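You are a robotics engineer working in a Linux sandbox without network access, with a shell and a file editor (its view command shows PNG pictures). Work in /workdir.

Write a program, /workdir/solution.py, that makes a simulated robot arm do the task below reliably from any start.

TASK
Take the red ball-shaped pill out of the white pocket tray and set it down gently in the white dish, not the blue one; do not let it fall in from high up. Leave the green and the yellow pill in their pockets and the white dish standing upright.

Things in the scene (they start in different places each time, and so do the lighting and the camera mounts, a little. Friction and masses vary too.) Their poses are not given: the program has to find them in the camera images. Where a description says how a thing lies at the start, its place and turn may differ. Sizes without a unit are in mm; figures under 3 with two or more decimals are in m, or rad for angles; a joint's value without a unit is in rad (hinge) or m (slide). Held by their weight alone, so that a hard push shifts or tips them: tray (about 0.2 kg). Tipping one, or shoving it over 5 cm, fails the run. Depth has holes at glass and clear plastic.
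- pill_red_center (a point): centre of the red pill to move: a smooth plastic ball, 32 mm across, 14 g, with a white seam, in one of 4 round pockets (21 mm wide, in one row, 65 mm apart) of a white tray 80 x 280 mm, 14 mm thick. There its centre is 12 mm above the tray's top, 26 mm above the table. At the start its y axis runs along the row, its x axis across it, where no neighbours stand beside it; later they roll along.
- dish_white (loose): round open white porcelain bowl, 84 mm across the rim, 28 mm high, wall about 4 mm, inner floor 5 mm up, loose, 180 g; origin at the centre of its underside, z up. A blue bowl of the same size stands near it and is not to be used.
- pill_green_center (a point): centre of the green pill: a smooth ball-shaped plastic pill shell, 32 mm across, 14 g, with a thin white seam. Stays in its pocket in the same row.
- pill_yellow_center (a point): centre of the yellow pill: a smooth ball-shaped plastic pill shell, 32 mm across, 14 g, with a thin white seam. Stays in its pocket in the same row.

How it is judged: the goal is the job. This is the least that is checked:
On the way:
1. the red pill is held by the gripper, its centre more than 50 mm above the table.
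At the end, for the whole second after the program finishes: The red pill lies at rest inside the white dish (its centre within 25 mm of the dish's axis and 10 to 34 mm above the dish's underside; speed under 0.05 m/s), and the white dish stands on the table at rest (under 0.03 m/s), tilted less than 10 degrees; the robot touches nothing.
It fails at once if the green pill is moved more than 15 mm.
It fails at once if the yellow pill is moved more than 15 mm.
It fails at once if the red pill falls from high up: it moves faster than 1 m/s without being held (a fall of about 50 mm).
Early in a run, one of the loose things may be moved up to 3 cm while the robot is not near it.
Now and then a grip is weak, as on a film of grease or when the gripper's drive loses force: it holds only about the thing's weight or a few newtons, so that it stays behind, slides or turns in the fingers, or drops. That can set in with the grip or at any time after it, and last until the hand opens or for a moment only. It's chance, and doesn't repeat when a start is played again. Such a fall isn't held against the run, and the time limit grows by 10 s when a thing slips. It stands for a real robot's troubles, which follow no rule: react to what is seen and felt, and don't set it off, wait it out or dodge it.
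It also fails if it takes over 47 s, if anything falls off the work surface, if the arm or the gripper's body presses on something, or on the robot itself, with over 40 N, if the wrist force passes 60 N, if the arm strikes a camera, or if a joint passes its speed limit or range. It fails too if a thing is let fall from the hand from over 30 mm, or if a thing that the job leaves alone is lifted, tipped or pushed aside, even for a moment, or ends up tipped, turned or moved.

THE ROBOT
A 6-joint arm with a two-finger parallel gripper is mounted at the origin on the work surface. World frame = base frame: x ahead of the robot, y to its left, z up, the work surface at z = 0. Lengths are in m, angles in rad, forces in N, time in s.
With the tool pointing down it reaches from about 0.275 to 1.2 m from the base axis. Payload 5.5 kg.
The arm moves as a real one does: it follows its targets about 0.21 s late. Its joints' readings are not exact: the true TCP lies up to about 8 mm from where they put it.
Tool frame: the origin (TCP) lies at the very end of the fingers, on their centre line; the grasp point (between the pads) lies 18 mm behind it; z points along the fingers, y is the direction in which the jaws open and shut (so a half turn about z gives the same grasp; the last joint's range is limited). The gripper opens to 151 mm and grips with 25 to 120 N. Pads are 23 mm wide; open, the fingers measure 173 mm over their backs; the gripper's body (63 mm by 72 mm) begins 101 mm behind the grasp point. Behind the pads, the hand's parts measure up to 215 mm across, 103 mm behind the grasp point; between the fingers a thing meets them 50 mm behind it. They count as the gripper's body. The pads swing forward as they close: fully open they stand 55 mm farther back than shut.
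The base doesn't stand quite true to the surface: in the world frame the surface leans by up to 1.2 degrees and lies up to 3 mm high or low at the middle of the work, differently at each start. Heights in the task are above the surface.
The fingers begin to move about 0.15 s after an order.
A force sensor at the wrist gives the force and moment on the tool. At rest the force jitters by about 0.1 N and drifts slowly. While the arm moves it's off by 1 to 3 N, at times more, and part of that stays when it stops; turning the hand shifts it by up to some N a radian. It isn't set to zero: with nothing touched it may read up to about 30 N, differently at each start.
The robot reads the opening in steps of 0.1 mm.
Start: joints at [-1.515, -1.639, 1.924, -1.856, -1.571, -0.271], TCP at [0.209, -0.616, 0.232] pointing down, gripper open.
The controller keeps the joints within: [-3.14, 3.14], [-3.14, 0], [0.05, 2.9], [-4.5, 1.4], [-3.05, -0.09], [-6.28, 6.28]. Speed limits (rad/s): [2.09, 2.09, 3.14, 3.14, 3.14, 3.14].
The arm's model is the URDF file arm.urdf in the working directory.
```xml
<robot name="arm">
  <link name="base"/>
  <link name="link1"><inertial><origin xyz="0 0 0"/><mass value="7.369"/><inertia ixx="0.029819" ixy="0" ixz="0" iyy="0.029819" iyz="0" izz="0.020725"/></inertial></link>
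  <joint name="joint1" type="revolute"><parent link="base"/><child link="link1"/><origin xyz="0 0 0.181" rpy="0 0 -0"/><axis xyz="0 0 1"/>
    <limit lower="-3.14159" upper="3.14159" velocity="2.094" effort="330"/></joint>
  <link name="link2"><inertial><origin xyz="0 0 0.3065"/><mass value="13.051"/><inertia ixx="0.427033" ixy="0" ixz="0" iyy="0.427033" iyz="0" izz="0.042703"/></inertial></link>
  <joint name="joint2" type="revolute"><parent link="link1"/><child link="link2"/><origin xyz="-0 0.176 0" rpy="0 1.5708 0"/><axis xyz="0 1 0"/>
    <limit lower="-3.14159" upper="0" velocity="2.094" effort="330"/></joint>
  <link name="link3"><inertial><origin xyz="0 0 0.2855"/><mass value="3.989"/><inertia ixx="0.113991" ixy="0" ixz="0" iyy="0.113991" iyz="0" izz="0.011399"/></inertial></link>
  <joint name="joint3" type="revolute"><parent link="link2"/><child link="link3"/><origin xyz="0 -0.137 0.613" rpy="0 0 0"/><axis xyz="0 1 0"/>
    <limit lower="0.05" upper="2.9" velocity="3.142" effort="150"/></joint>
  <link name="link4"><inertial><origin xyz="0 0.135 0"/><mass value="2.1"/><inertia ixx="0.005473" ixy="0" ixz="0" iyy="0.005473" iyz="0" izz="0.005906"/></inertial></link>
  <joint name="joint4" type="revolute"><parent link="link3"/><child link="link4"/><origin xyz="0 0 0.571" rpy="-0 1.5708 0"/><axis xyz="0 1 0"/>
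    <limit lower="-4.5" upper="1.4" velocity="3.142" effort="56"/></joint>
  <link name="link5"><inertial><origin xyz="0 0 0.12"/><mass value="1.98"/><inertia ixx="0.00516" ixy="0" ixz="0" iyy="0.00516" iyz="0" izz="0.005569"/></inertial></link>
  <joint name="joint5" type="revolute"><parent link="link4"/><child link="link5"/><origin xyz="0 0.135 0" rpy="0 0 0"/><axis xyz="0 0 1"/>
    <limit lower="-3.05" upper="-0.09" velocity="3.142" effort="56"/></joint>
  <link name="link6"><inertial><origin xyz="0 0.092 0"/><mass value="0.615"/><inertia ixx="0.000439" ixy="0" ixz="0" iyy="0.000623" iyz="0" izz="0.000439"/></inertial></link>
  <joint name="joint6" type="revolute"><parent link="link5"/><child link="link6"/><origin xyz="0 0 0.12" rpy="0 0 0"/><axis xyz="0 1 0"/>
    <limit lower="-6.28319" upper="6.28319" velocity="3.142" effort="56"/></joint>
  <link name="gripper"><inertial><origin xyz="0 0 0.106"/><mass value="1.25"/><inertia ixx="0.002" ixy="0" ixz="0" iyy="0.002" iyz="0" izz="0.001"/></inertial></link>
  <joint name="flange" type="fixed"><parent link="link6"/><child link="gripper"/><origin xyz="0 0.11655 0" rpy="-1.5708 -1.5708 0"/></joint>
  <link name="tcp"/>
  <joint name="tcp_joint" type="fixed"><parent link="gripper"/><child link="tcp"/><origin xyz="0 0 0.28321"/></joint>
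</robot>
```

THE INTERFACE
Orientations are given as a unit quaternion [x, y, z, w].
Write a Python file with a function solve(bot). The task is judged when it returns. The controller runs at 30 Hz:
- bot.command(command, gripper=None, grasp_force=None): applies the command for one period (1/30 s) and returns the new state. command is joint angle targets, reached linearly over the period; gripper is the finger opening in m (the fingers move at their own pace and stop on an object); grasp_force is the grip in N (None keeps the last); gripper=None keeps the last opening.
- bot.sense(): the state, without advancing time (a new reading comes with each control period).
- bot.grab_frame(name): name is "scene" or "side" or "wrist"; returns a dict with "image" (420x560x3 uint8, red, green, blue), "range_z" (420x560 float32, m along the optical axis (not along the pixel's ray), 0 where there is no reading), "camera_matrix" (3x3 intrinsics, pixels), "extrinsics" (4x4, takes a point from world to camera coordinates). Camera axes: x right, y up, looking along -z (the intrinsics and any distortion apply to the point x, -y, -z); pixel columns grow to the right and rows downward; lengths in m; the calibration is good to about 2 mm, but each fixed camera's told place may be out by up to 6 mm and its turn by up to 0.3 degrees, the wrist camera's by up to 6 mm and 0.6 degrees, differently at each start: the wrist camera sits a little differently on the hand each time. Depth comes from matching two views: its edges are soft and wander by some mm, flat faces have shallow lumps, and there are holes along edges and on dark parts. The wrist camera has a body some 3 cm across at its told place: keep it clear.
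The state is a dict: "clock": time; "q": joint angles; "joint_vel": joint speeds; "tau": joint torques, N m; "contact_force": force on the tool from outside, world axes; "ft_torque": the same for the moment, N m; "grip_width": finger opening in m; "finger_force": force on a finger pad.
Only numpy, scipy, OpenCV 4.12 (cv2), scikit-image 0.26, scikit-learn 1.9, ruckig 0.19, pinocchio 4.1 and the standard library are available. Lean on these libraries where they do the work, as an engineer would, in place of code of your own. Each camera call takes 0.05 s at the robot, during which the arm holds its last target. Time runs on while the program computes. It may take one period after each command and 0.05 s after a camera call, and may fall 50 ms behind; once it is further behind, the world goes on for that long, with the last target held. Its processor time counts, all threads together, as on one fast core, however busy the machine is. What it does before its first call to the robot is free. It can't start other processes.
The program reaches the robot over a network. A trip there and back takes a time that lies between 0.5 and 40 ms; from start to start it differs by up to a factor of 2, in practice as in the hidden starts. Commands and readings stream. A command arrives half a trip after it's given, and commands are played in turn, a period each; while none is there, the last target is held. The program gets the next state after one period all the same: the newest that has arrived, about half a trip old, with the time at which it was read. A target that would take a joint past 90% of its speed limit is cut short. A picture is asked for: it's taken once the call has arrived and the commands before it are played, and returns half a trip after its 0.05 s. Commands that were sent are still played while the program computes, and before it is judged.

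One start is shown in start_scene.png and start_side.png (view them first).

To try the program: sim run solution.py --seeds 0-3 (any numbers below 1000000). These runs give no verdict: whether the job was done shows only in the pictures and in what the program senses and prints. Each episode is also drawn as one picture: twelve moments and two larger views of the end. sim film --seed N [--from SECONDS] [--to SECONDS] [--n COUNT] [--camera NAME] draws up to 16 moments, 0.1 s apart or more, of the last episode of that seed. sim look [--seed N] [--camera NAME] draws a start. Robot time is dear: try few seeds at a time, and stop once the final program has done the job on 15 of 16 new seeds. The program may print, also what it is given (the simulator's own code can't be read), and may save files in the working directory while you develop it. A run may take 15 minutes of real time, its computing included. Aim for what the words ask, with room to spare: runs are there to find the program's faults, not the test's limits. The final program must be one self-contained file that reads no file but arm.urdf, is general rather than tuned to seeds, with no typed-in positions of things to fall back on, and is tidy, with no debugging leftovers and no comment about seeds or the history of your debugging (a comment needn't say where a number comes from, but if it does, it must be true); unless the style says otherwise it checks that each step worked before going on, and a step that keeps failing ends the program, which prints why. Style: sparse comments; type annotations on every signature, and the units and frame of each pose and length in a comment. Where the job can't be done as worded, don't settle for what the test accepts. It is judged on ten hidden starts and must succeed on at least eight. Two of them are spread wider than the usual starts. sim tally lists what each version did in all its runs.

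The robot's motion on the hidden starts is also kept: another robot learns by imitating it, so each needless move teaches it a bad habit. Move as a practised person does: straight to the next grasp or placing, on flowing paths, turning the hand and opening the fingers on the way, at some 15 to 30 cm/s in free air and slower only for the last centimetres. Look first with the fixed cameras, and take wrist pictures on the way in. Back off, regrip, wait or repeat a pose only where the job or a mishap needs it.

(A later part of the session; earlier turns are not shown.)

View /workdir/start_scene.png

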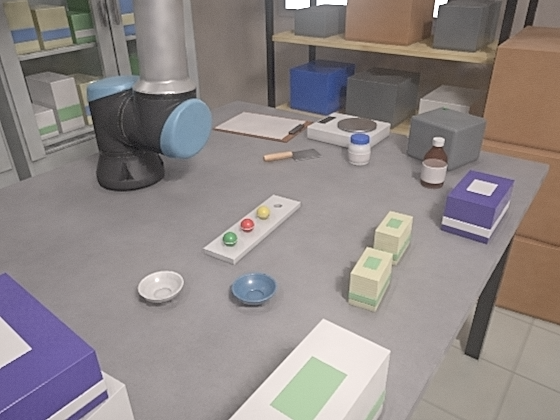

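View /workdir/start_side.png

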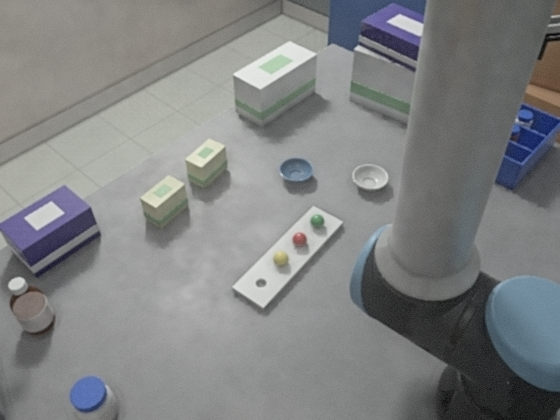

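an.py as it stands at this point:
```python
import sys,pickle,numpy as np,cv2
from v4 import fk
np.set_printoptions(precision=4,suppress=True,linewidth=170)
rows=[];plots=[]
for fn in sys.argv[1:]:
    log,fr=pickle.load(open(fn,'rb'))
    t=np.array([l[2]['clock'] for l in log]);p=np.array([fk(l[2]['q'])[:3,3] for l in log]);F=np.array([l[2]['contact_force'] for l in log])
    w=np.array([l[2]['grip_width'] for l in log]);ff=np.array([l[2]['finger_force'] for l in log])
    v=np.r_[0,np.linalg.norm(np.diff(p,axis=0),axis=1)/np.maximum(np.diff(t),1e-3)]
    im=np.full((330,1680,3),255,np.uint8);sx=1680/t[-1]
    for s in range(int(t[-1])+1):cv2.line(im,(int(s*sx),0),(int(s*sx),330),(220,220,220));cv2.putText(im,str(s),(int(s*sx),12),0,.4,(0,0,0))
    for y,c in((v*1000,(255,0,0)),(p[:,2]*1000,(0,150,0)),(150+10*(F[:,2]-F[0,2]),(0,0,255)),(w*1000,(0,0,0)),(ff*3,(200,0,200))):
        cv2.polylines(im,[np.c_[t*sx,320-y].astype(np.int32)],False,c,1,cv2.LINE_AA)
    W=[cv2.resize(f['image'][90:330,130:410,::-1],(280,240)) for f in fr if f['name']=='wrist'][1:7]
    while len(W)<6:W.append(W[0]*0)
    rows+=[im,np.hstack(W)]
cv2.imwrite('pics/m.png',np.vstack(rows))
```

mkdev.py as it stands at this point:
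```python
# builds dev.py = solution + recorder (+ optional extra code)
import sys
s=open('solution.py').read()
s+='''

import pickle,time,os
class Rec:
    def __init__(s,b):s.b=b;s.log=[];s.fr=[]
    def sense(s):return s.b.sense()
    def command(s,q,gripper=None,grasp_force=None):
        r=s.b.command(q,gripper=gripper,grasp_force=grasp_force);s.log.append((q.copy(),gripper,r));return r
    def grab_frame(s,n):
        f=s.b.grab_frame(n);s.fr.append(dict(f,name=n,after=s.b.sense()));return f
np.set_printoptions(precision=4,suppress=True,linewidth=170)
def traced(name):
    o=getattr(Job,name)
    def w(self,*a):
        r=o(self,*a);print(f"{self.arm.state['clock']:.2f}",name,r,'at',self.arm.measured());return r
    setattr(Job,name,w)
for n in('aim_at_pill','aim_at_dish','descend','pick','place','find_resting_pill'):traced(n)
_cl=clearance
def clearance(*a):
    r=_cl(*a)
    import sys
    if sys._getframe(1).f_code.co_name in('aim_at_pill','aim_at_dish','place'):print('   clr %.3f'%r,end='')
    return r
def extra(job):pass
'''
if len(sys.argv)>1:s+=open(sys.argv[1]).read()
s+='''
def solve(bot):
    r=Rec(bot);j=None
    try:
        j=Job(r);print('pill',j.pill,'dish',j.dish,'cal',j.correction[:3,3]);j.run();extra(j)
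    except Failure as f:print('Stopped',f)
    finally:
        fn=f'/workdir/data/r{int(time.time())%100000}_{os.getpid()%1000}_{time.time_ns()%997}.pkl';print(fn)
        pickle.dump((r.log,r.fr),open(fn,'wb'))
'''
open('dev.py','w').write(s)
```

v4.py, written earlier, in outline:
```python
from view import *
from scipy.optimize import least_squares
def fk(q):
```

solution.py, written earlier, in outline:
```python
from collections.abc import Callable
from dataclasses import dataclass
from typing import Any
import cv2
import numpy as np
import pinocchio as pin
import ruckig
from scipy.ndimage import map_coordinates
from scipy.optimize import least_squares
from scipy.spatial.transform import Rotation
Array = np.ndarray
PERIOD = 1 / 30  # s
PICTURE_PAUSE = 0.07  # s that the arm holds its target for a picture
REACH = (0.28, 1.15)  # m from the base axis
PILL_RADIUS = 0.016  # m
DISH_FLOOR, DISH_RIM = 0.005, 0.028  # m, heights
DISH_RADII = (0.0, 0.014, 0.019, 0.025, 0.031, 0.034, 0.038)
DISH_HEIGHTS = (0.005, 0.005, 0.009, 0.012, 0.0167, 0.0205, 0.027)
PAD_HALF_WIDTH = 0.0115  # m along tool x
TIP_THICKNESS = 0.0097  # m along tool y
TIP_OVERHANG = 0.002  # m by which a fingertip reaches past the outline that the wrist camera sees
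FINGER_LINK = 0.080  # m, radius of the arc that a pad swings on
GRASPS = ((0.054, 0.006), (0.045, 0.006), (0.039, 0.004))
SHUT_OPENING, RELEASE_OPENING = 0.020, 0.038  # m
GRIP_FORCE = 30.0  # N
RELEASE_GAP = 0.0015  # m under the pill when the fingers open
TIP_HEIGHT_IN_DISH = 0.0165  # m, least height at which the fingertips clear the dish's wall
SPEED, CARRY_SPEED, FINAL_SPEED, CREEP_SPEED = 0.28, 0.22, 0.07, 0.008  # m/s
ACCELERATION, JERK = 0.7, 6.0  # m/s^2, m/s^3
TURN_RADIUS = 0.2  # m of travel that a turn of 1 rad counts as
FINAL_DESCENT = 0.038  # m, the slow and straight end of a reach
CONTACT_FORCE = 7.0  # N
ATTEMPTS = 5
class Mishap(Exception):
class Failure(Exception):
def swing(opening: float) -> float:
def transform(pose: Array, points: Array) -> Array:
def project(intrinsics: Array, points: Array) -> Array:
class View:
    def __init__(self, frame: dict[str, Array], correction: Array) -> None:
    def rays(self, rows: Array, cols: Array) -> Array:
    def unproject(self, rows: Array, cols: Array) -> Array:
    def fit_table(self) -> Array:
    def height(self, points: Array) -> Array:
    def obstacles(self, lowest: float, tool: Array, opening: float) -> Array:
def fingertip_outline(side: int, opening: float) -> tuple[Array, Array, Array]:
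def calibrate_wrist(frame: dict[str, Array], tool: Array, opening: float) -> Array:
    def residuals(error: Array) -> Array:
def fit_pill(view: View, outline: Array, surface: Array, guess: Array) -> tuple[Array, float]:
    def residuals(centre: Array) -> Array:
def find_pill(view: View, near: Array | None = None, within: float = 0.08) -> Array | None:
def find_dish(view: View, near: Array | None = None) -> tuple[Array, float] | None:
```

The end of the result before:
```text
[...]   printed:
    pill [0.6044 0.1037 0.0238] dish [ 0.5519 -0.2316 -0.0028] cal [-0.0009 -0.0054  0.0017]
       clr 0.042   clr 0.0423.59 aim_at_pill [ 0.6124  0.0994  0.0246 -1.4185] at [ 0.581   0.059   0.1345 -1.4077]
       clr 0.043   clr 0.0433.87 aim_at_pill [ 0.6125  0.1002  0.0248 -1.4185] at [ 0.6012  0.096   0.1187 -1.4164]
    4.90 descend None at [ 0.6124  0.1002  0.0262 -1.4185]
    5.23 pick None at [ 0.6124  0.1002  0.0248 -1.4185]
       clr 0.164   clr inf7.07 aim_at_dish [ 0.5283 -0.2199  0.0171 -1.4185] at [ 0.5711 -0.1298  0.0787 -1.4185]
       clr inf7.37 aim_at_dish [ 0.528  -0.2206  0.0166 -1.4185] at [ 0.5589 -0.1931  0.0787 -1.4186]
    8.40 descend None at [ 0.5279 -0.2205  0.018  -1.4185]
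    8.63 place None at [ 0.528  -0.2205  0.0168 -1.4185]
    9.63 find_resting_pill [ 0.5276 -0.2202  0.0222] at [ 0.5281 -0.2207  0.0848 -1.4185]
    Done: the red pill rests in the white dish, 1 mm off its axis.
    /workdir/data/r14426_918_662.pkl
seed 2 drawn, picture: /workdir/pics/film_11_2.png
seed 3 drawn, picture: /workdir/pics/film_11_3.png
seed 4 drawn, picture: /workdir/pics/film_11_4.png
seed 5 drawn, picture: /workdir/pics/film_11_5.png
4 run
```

```bash
cd /workdir; python an.py data/r14425* data/r14426_908* data/r14426_918*
```

View /workdir/pics/m.png

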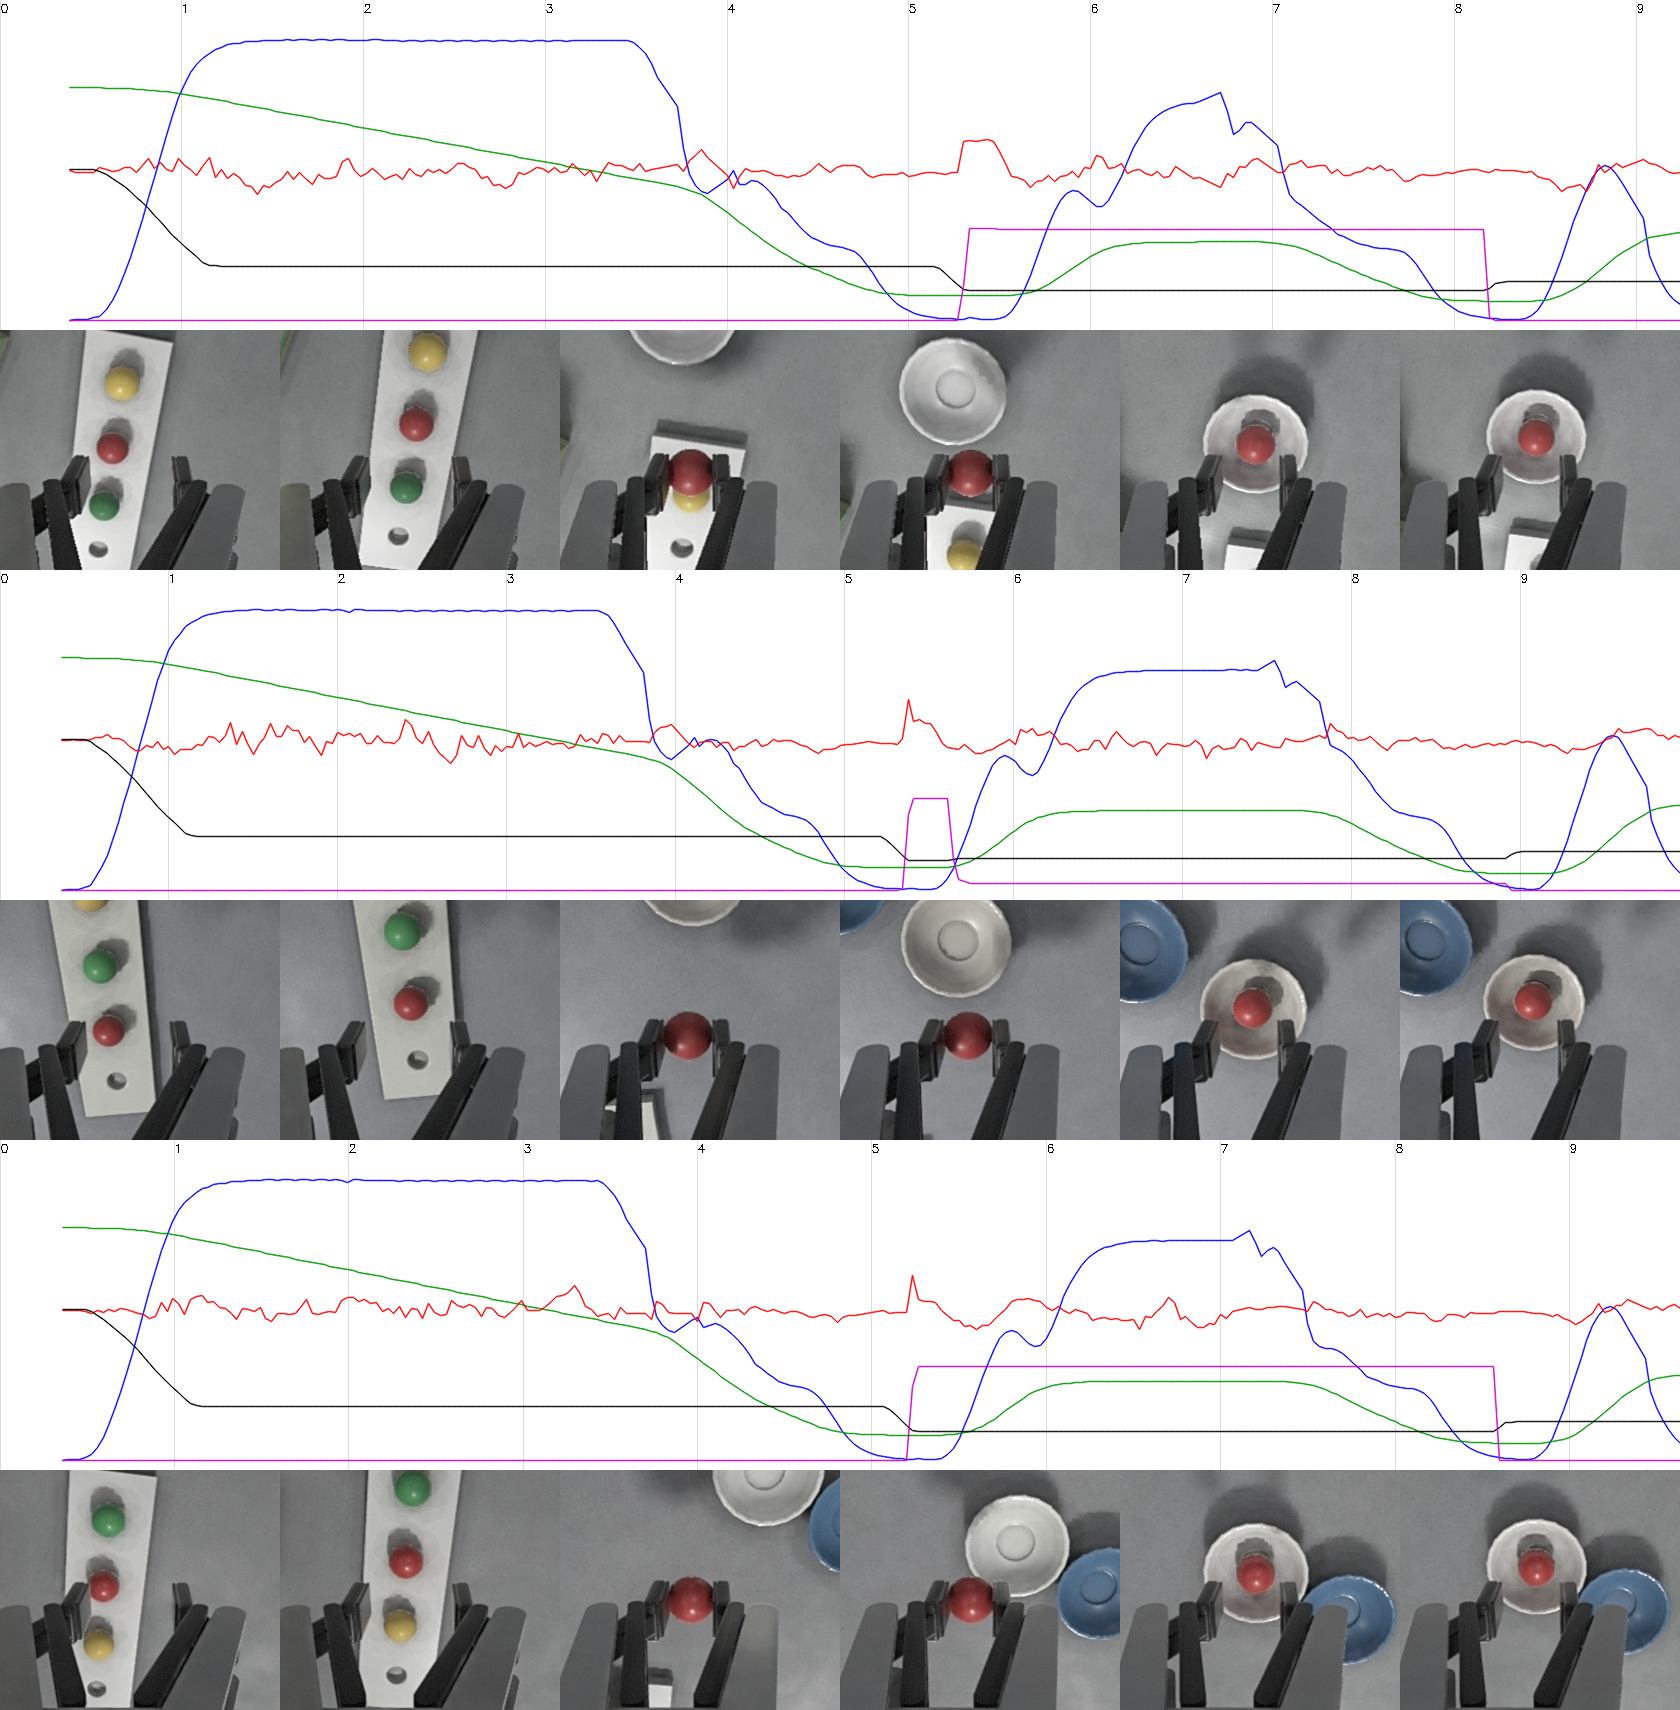

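```bash
cd /workdir; cat > drop.py <<'E'
DELAY=0.0
_cmd=Rec.command
def _c(s,q,gripper=None,grasp_force=None):
    st=s.b.sense()
    if not hasattr(s,'t0') and st['finger_force']>15:s.t0=st['clock']
    if hasattr(s,'t0') and DELAY<st['clock']-s.t0<DELAY+.25 and gripper==SHUT_OPENING:gripper=.036
    return _cmd(s,q,gripper,grasp_force)
Rec.command=_c
E
for p in "0.1 6" "0.75 7" "1.3 8"; do set -- $p; sed -i "s/^DELAY=.*/DELAY=$1/" drop.py; python mkdev.py drop.py; sim run dev.py --seeds $2; done
```

```text
seed 6: ran (17.96 s, 0.13 s of it while the program computed)
  peaks (forces smoothed over 0.04 s; joint_speed as a share of its limit): {'wrist_N': 3.38, 'joint_speed': 0.57}
  printed:
    pill [0.4853 0.1604 0.0302] dish [ 0.6922 -0.1762 -0.001 ] cal [-0.0008  0.0007 -0.0041]
       clr 0.044   clr 0.0443.58 aim_at_pill [ 0.492   0.1569  0.025  -1.7676] at [ 0.469   0.1107  0.1407 -1.7345]
       clr 0.045   clr 0.0453.85 aim_at_pill [ 0.4918  0.157   0.0246 -1.7676] at [ 0.4831  0.1511  0.1258 -1.7611]
    4.92 descend None at [ 0.4917  0.157   0.0257 -1.7676]
    5.25 pick None at [ 0.4918  0.157   0.0246 -1.7676]
       clr 0.0295.9 s: the pill slipped out of the fingers
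    9.34 find_resting_pill [0.4849 0.1588 0.0294] at [ 0.5153  0.1179  0.0805 -1.7676]
       clr 0.048   clr 0.0489.64 aim_at_pill [ 0.4906  0.1567  0.0253 -1.7676] at [ 0.5149  0.1185  0.0806 -1.7676]
       clr 0.043   clr 0.0439.91 aim_at_pill [ 0.4917  0.1562  0.0247 -1.7676] at [ 0.5037  0.1339  0.0835 -1.7678]
    10.94 descend None at [ 0.4916  0.1562  0.0261 -1.7676]
    11.28 pick None at [ 0.4917  0.1562  0.0248 -1.7676]
       clr 0.029   clr 0.00413.38 aim_at_dish [ 0.7235 -0.188   0.018  -2.8148] at [ 0.6421 -0.0921  0.0807 -1.7676]
       clr 0.00014.34 aim_at_dish [ 1.4335 -0.094   0.0145 -3.1639] at [ 0.7097 -0.1827  0.0553 -2.3585]
    Stopped the hand's path leaves the arm's reach
    /workdir/data/r14499_212_191.pkl
seed 6 drawn, picture: /workdir/pics/film_12_6.png
1 run
seed 7: ran (19.46 s, 0.12 s of it while the program computed)
  peaks (forces smoothed over 0.04 s; joint_speed as a share of its limit): {'wrist_N': 4.48, 'joint_speed': 0.34}
  printed:
    pill [0.5421 0.2772 0.0311] dish [ 0.5229 -0.267  -0.0043] cal [ 0.0021  0.0001 -0.001 ]
       clr 0.043   clr 0.0434.05 aim_at_pill [ 0.5509  0.2759  0.0263 -1.244 ] at [ 0.5255  0.2296  0.1407 -1.2439]
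       clr 0.040   clr 0.0404.32 aim_at_pill [ 0.5501  0.2749  0.0259 -1.244 ] at [ 0.54    0.2688  0.1258 -1.2437]
    5.36 descend None at [ 0.55    0.2749  0.0274 -1.244 ]
    5.69 pick None at [ 0.5501  0.2749  0.026  -1.244 ]
       clr 0.1647.0 s: the pill slipped out of the fingers
    8.77 find_resting_pill [0.2548 0.2919 0.019 ] at [ 0.5405  0.085   0.0772 -1.244 ]
       clr 0.028   clr 0.02810.71 aim_at_pill [ 0.259   0.2913  0.0142 -1.244 ] at [ 0.2953  0.2641  0.1231 -1.2439]
       clr 0.009   clr 0.00910.97 aim_at_pill [ 0.2592  0.2915  0.0139 -1.244 ] at [ 0.2624  0.2873  0.1122 -1.2435]
    12.01 descend None at [ 0.2592  0.2914  0.0154 -1.244 ]
    12.34 pick None at [ 0.2592  0.2915  0.014  -1.244 ]
       clr 0.164   clr inf15.51 aim_at_dish [ 0.5187 -0.2818  0.0136 -1.244 ] at [ 0.4805 -0.1758  0.0776 -1.244 ]
       clr inf15.78 aim_at_dish [ 0.5179 -0.2811  0.0134 -1.244 ] at [ 0.5052 -0.229   0.0775 -1.244 ]
    16.85 descend None at [ 0.5178 -0.281   0.0145 -1.244 ]
    17.08 place None at [ 0.5179 -0.2811  0.0135 -1.244 ]
    18.08 find_resting_pill [ 0.5185 -0.2808  0.0197] at [ 0.5181 -0.2812  0.0821 -1.244 ]
    Done: the red pill rests in the white dish, 1 mm off its axis.
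    /workdir/data/r14549_907_590.pkl
seed 7 drawn, picture: /workdir/pics/film_13_7.png
1 run
seed 8: ran (16.8 s, 0.12 s of it while the program computed)
  peaks (forces smoothed over 0.04 s; joint_speed as a share of its limit): {'wrist_N': 4.14, 'joint_speed': 0.32}
  printed:
    pill [0.5739 0.2458 0.0191] dish [ 0.5853 -0.2378 -0.0071] cal [ 0.0023  0.0012 -0.0007]
       clr 0.042   clr 0.0423.98 aim_at_pill [ 0.584   0.253   0.02   -1.4185] at [ 0.5544  0.197   0.1297 -1.4087]
       clr 0.041   clr 0.0414.25 aim_at_pill [ 0.5831  0.2531  0.0199 -1.4185] at [ 0.571   0.237   0.115  -1.4164]
    5.32 descend None at [ 0.583   0.2531  0.0211 -1.4185]
    5.65 pick None at [ 0.5831  0.2531  0.02   -1.4185]
       clr 0.0907.5 s: the pill slipped out of the fingers
    9.97 find_resting_pill [ 0.5846 -0.1059  0.0186] at [ 0.5845 -0.0571  0.0752 -1.4185]
       clr 0.052   clr 0.05210.24 aim_at_pill [ 0.5846 -0.1058  0.0107 -1.4185] at [ 0.5845 -0.0574  0.0752 -1.4185]
       clr 0.053   clr 0.05310.51 aim_at_pill [ 0.5844 -0.1063  0.0103 -1.4185] at [ 0.5846 -0.0731  0.0757 -1.4183]
    11.57 descend None at [ 0.5843 -0.1062  0.0114 -1.4185]
    11.91 pick None at [ 0.5844 -0.1063  0.0103 -1.4185]
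       clr 0.090   clr 0.07512.88 aim_at_dish [ 0.5969 -0.2403  0.0179 -1.4185] at [ 0.5851 -0.1424  0.0728 -1.4182]
       clr 0.07613.15 aim_at_dish [ 0.5968 -0.2404  0.0177 -1.4185] at [ 0.5857 -0.197   0.0744 -1.4185]
    14.18 descend None at [ 0.5967 -0.2403  0.0191 -1.4185]
    14.42 place None at [ 0.5967 -0.2403  0.0178 -1.4185]
    15.42 find_resting_pill [ 0.596  -0.2398  0.0234] at [ 0.5969 -0.2405  0.0862 -1.4185]
    Done: the red pill rests in the white dish, 1 mm off its axis.
    /workdir/data/r14594_320_479.pkl
seed 8 drawn, picture: /workdir/pics/film_14_8.png
1 run
```

View /workdir/pics/film_12_6.png

```bash
cd /workdir; cat > sh.py <<'E'
import sys,pickle,numpy as np,cv2
log,fr=pickle.load(open(sys.argv[1],'rb'))
ims=[]
for i,f in enumerate(fr):
    if f['name']=='wrist' or len(sys.argv)>2:
        im=f['image'][...,::-1].copy();cv2.putText(im,f"{i} {f['after']['clock']:.2f}",(5,20),0,.7,(0,0,255),2);ims.append(im)
ims=ims[:20]
while len(ims)%5:ims.append(ims[0]*0)
cv2.imwrite('pics/m.png',cv2.resize(np.vstack([np.hstack(ims[i:i+5]) for i in range(0,len(ims),5)]),None,fx=.65,fy=.65,interpolation=cv2.INTER_AREA))
E
python sh.py data/r14499*
```

View /workdir/pics/m.png

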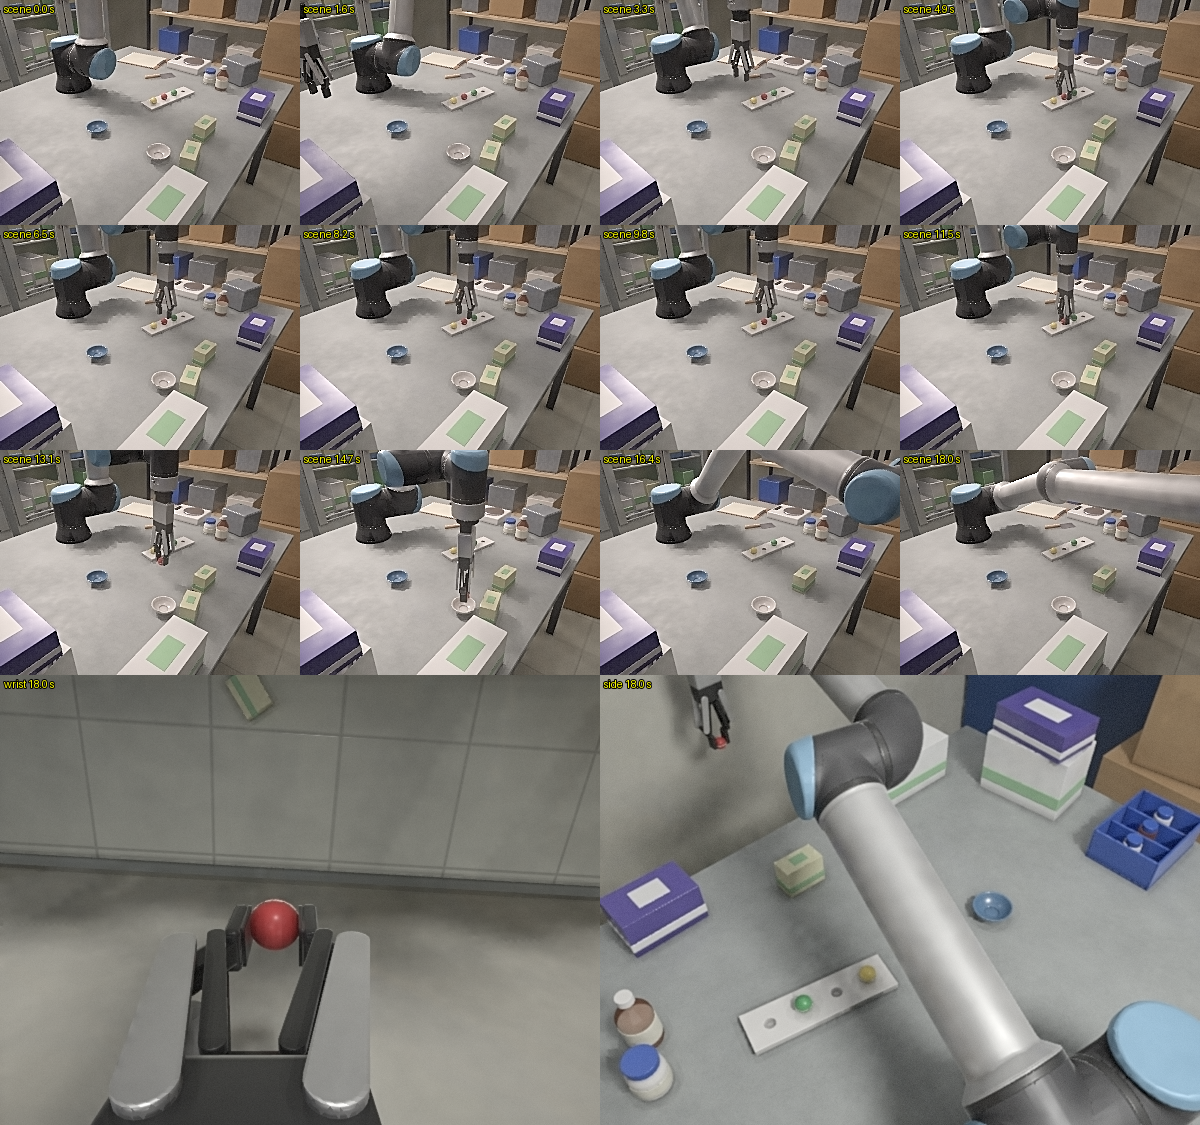

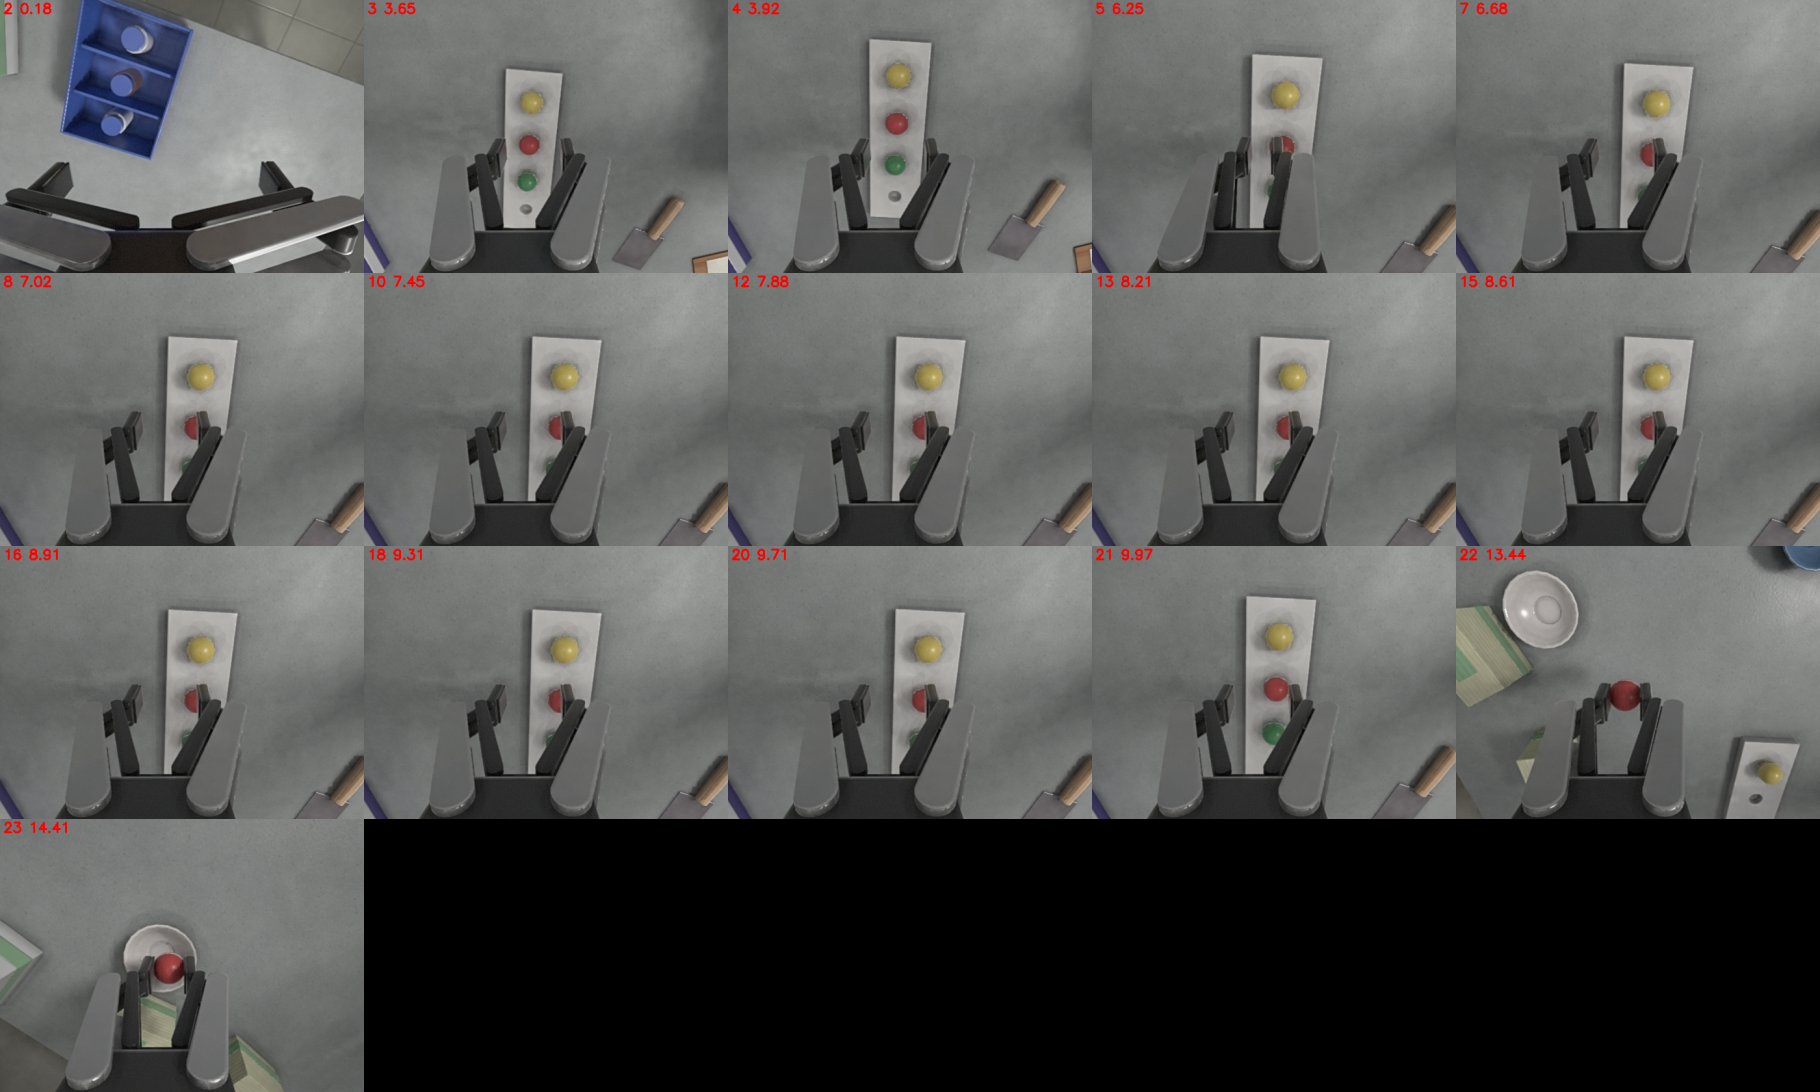

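```bash
cd /workdir; cat > t4.py <<'E'
import pickle,glob,numpy as np,cv2
import solution as S
from v4 import fk
np.set_printoptions(precision=4,suppress=True,linewidth=170)
log,fr=pickle.load(open(glob.glob('data/r14499*')[0],'rb'))
C=S.calibrate_wrist(fr[2],fk(fr[2]['after']['q']),.1508)
o=S.least_squares
def ls(f,x,**k):
    r=o(f,x,**k);print('  ls',x,r.x,len(r.fun),np.median(abs(r.fun)));return r
S.least_squares=ls
for i in(22,23):
    v=S.View(fr[i],C);print(v.plane,S.find_dish(v,np.array([.7235,-.188,0])))
H=np.zeros((210,280));H[v.pixels[0]//2,v.pixels[1]//2]=v.heights+.01
cv2.imwrite('pics/m.png',cv2.resize(np.hstack([fr[23]['image'][::2,::2,::-1],cv2.applyColorMap(np.clip(H/.06*255,0,255).astype(np.uint8),cv2.COLORMAP_TURBO)]),None,fx=3,fy=3,interpolation=0))
E
python t4.py
```

View /workdir/pics/m.png

View /workdir/pics/film_13_7.png

```text
  ls [ 0.7218 -0.1886] [ 0.7235 -0.188 ] 1844 0.000679781438121271
[-0.0052  0.003   0.0069] (array([ 0.7235, -0.188 ,  0.0026]), 0.8801068663597107)
  ls [ 0.8089 -0.1333] [ 1.434  -0.0949] 95 0.007977812890394575
[-0.0044  0.0003  0.0053] (array([ 1.434 , -0.0949, -0.001 ]), 0.8789339065551758)
```

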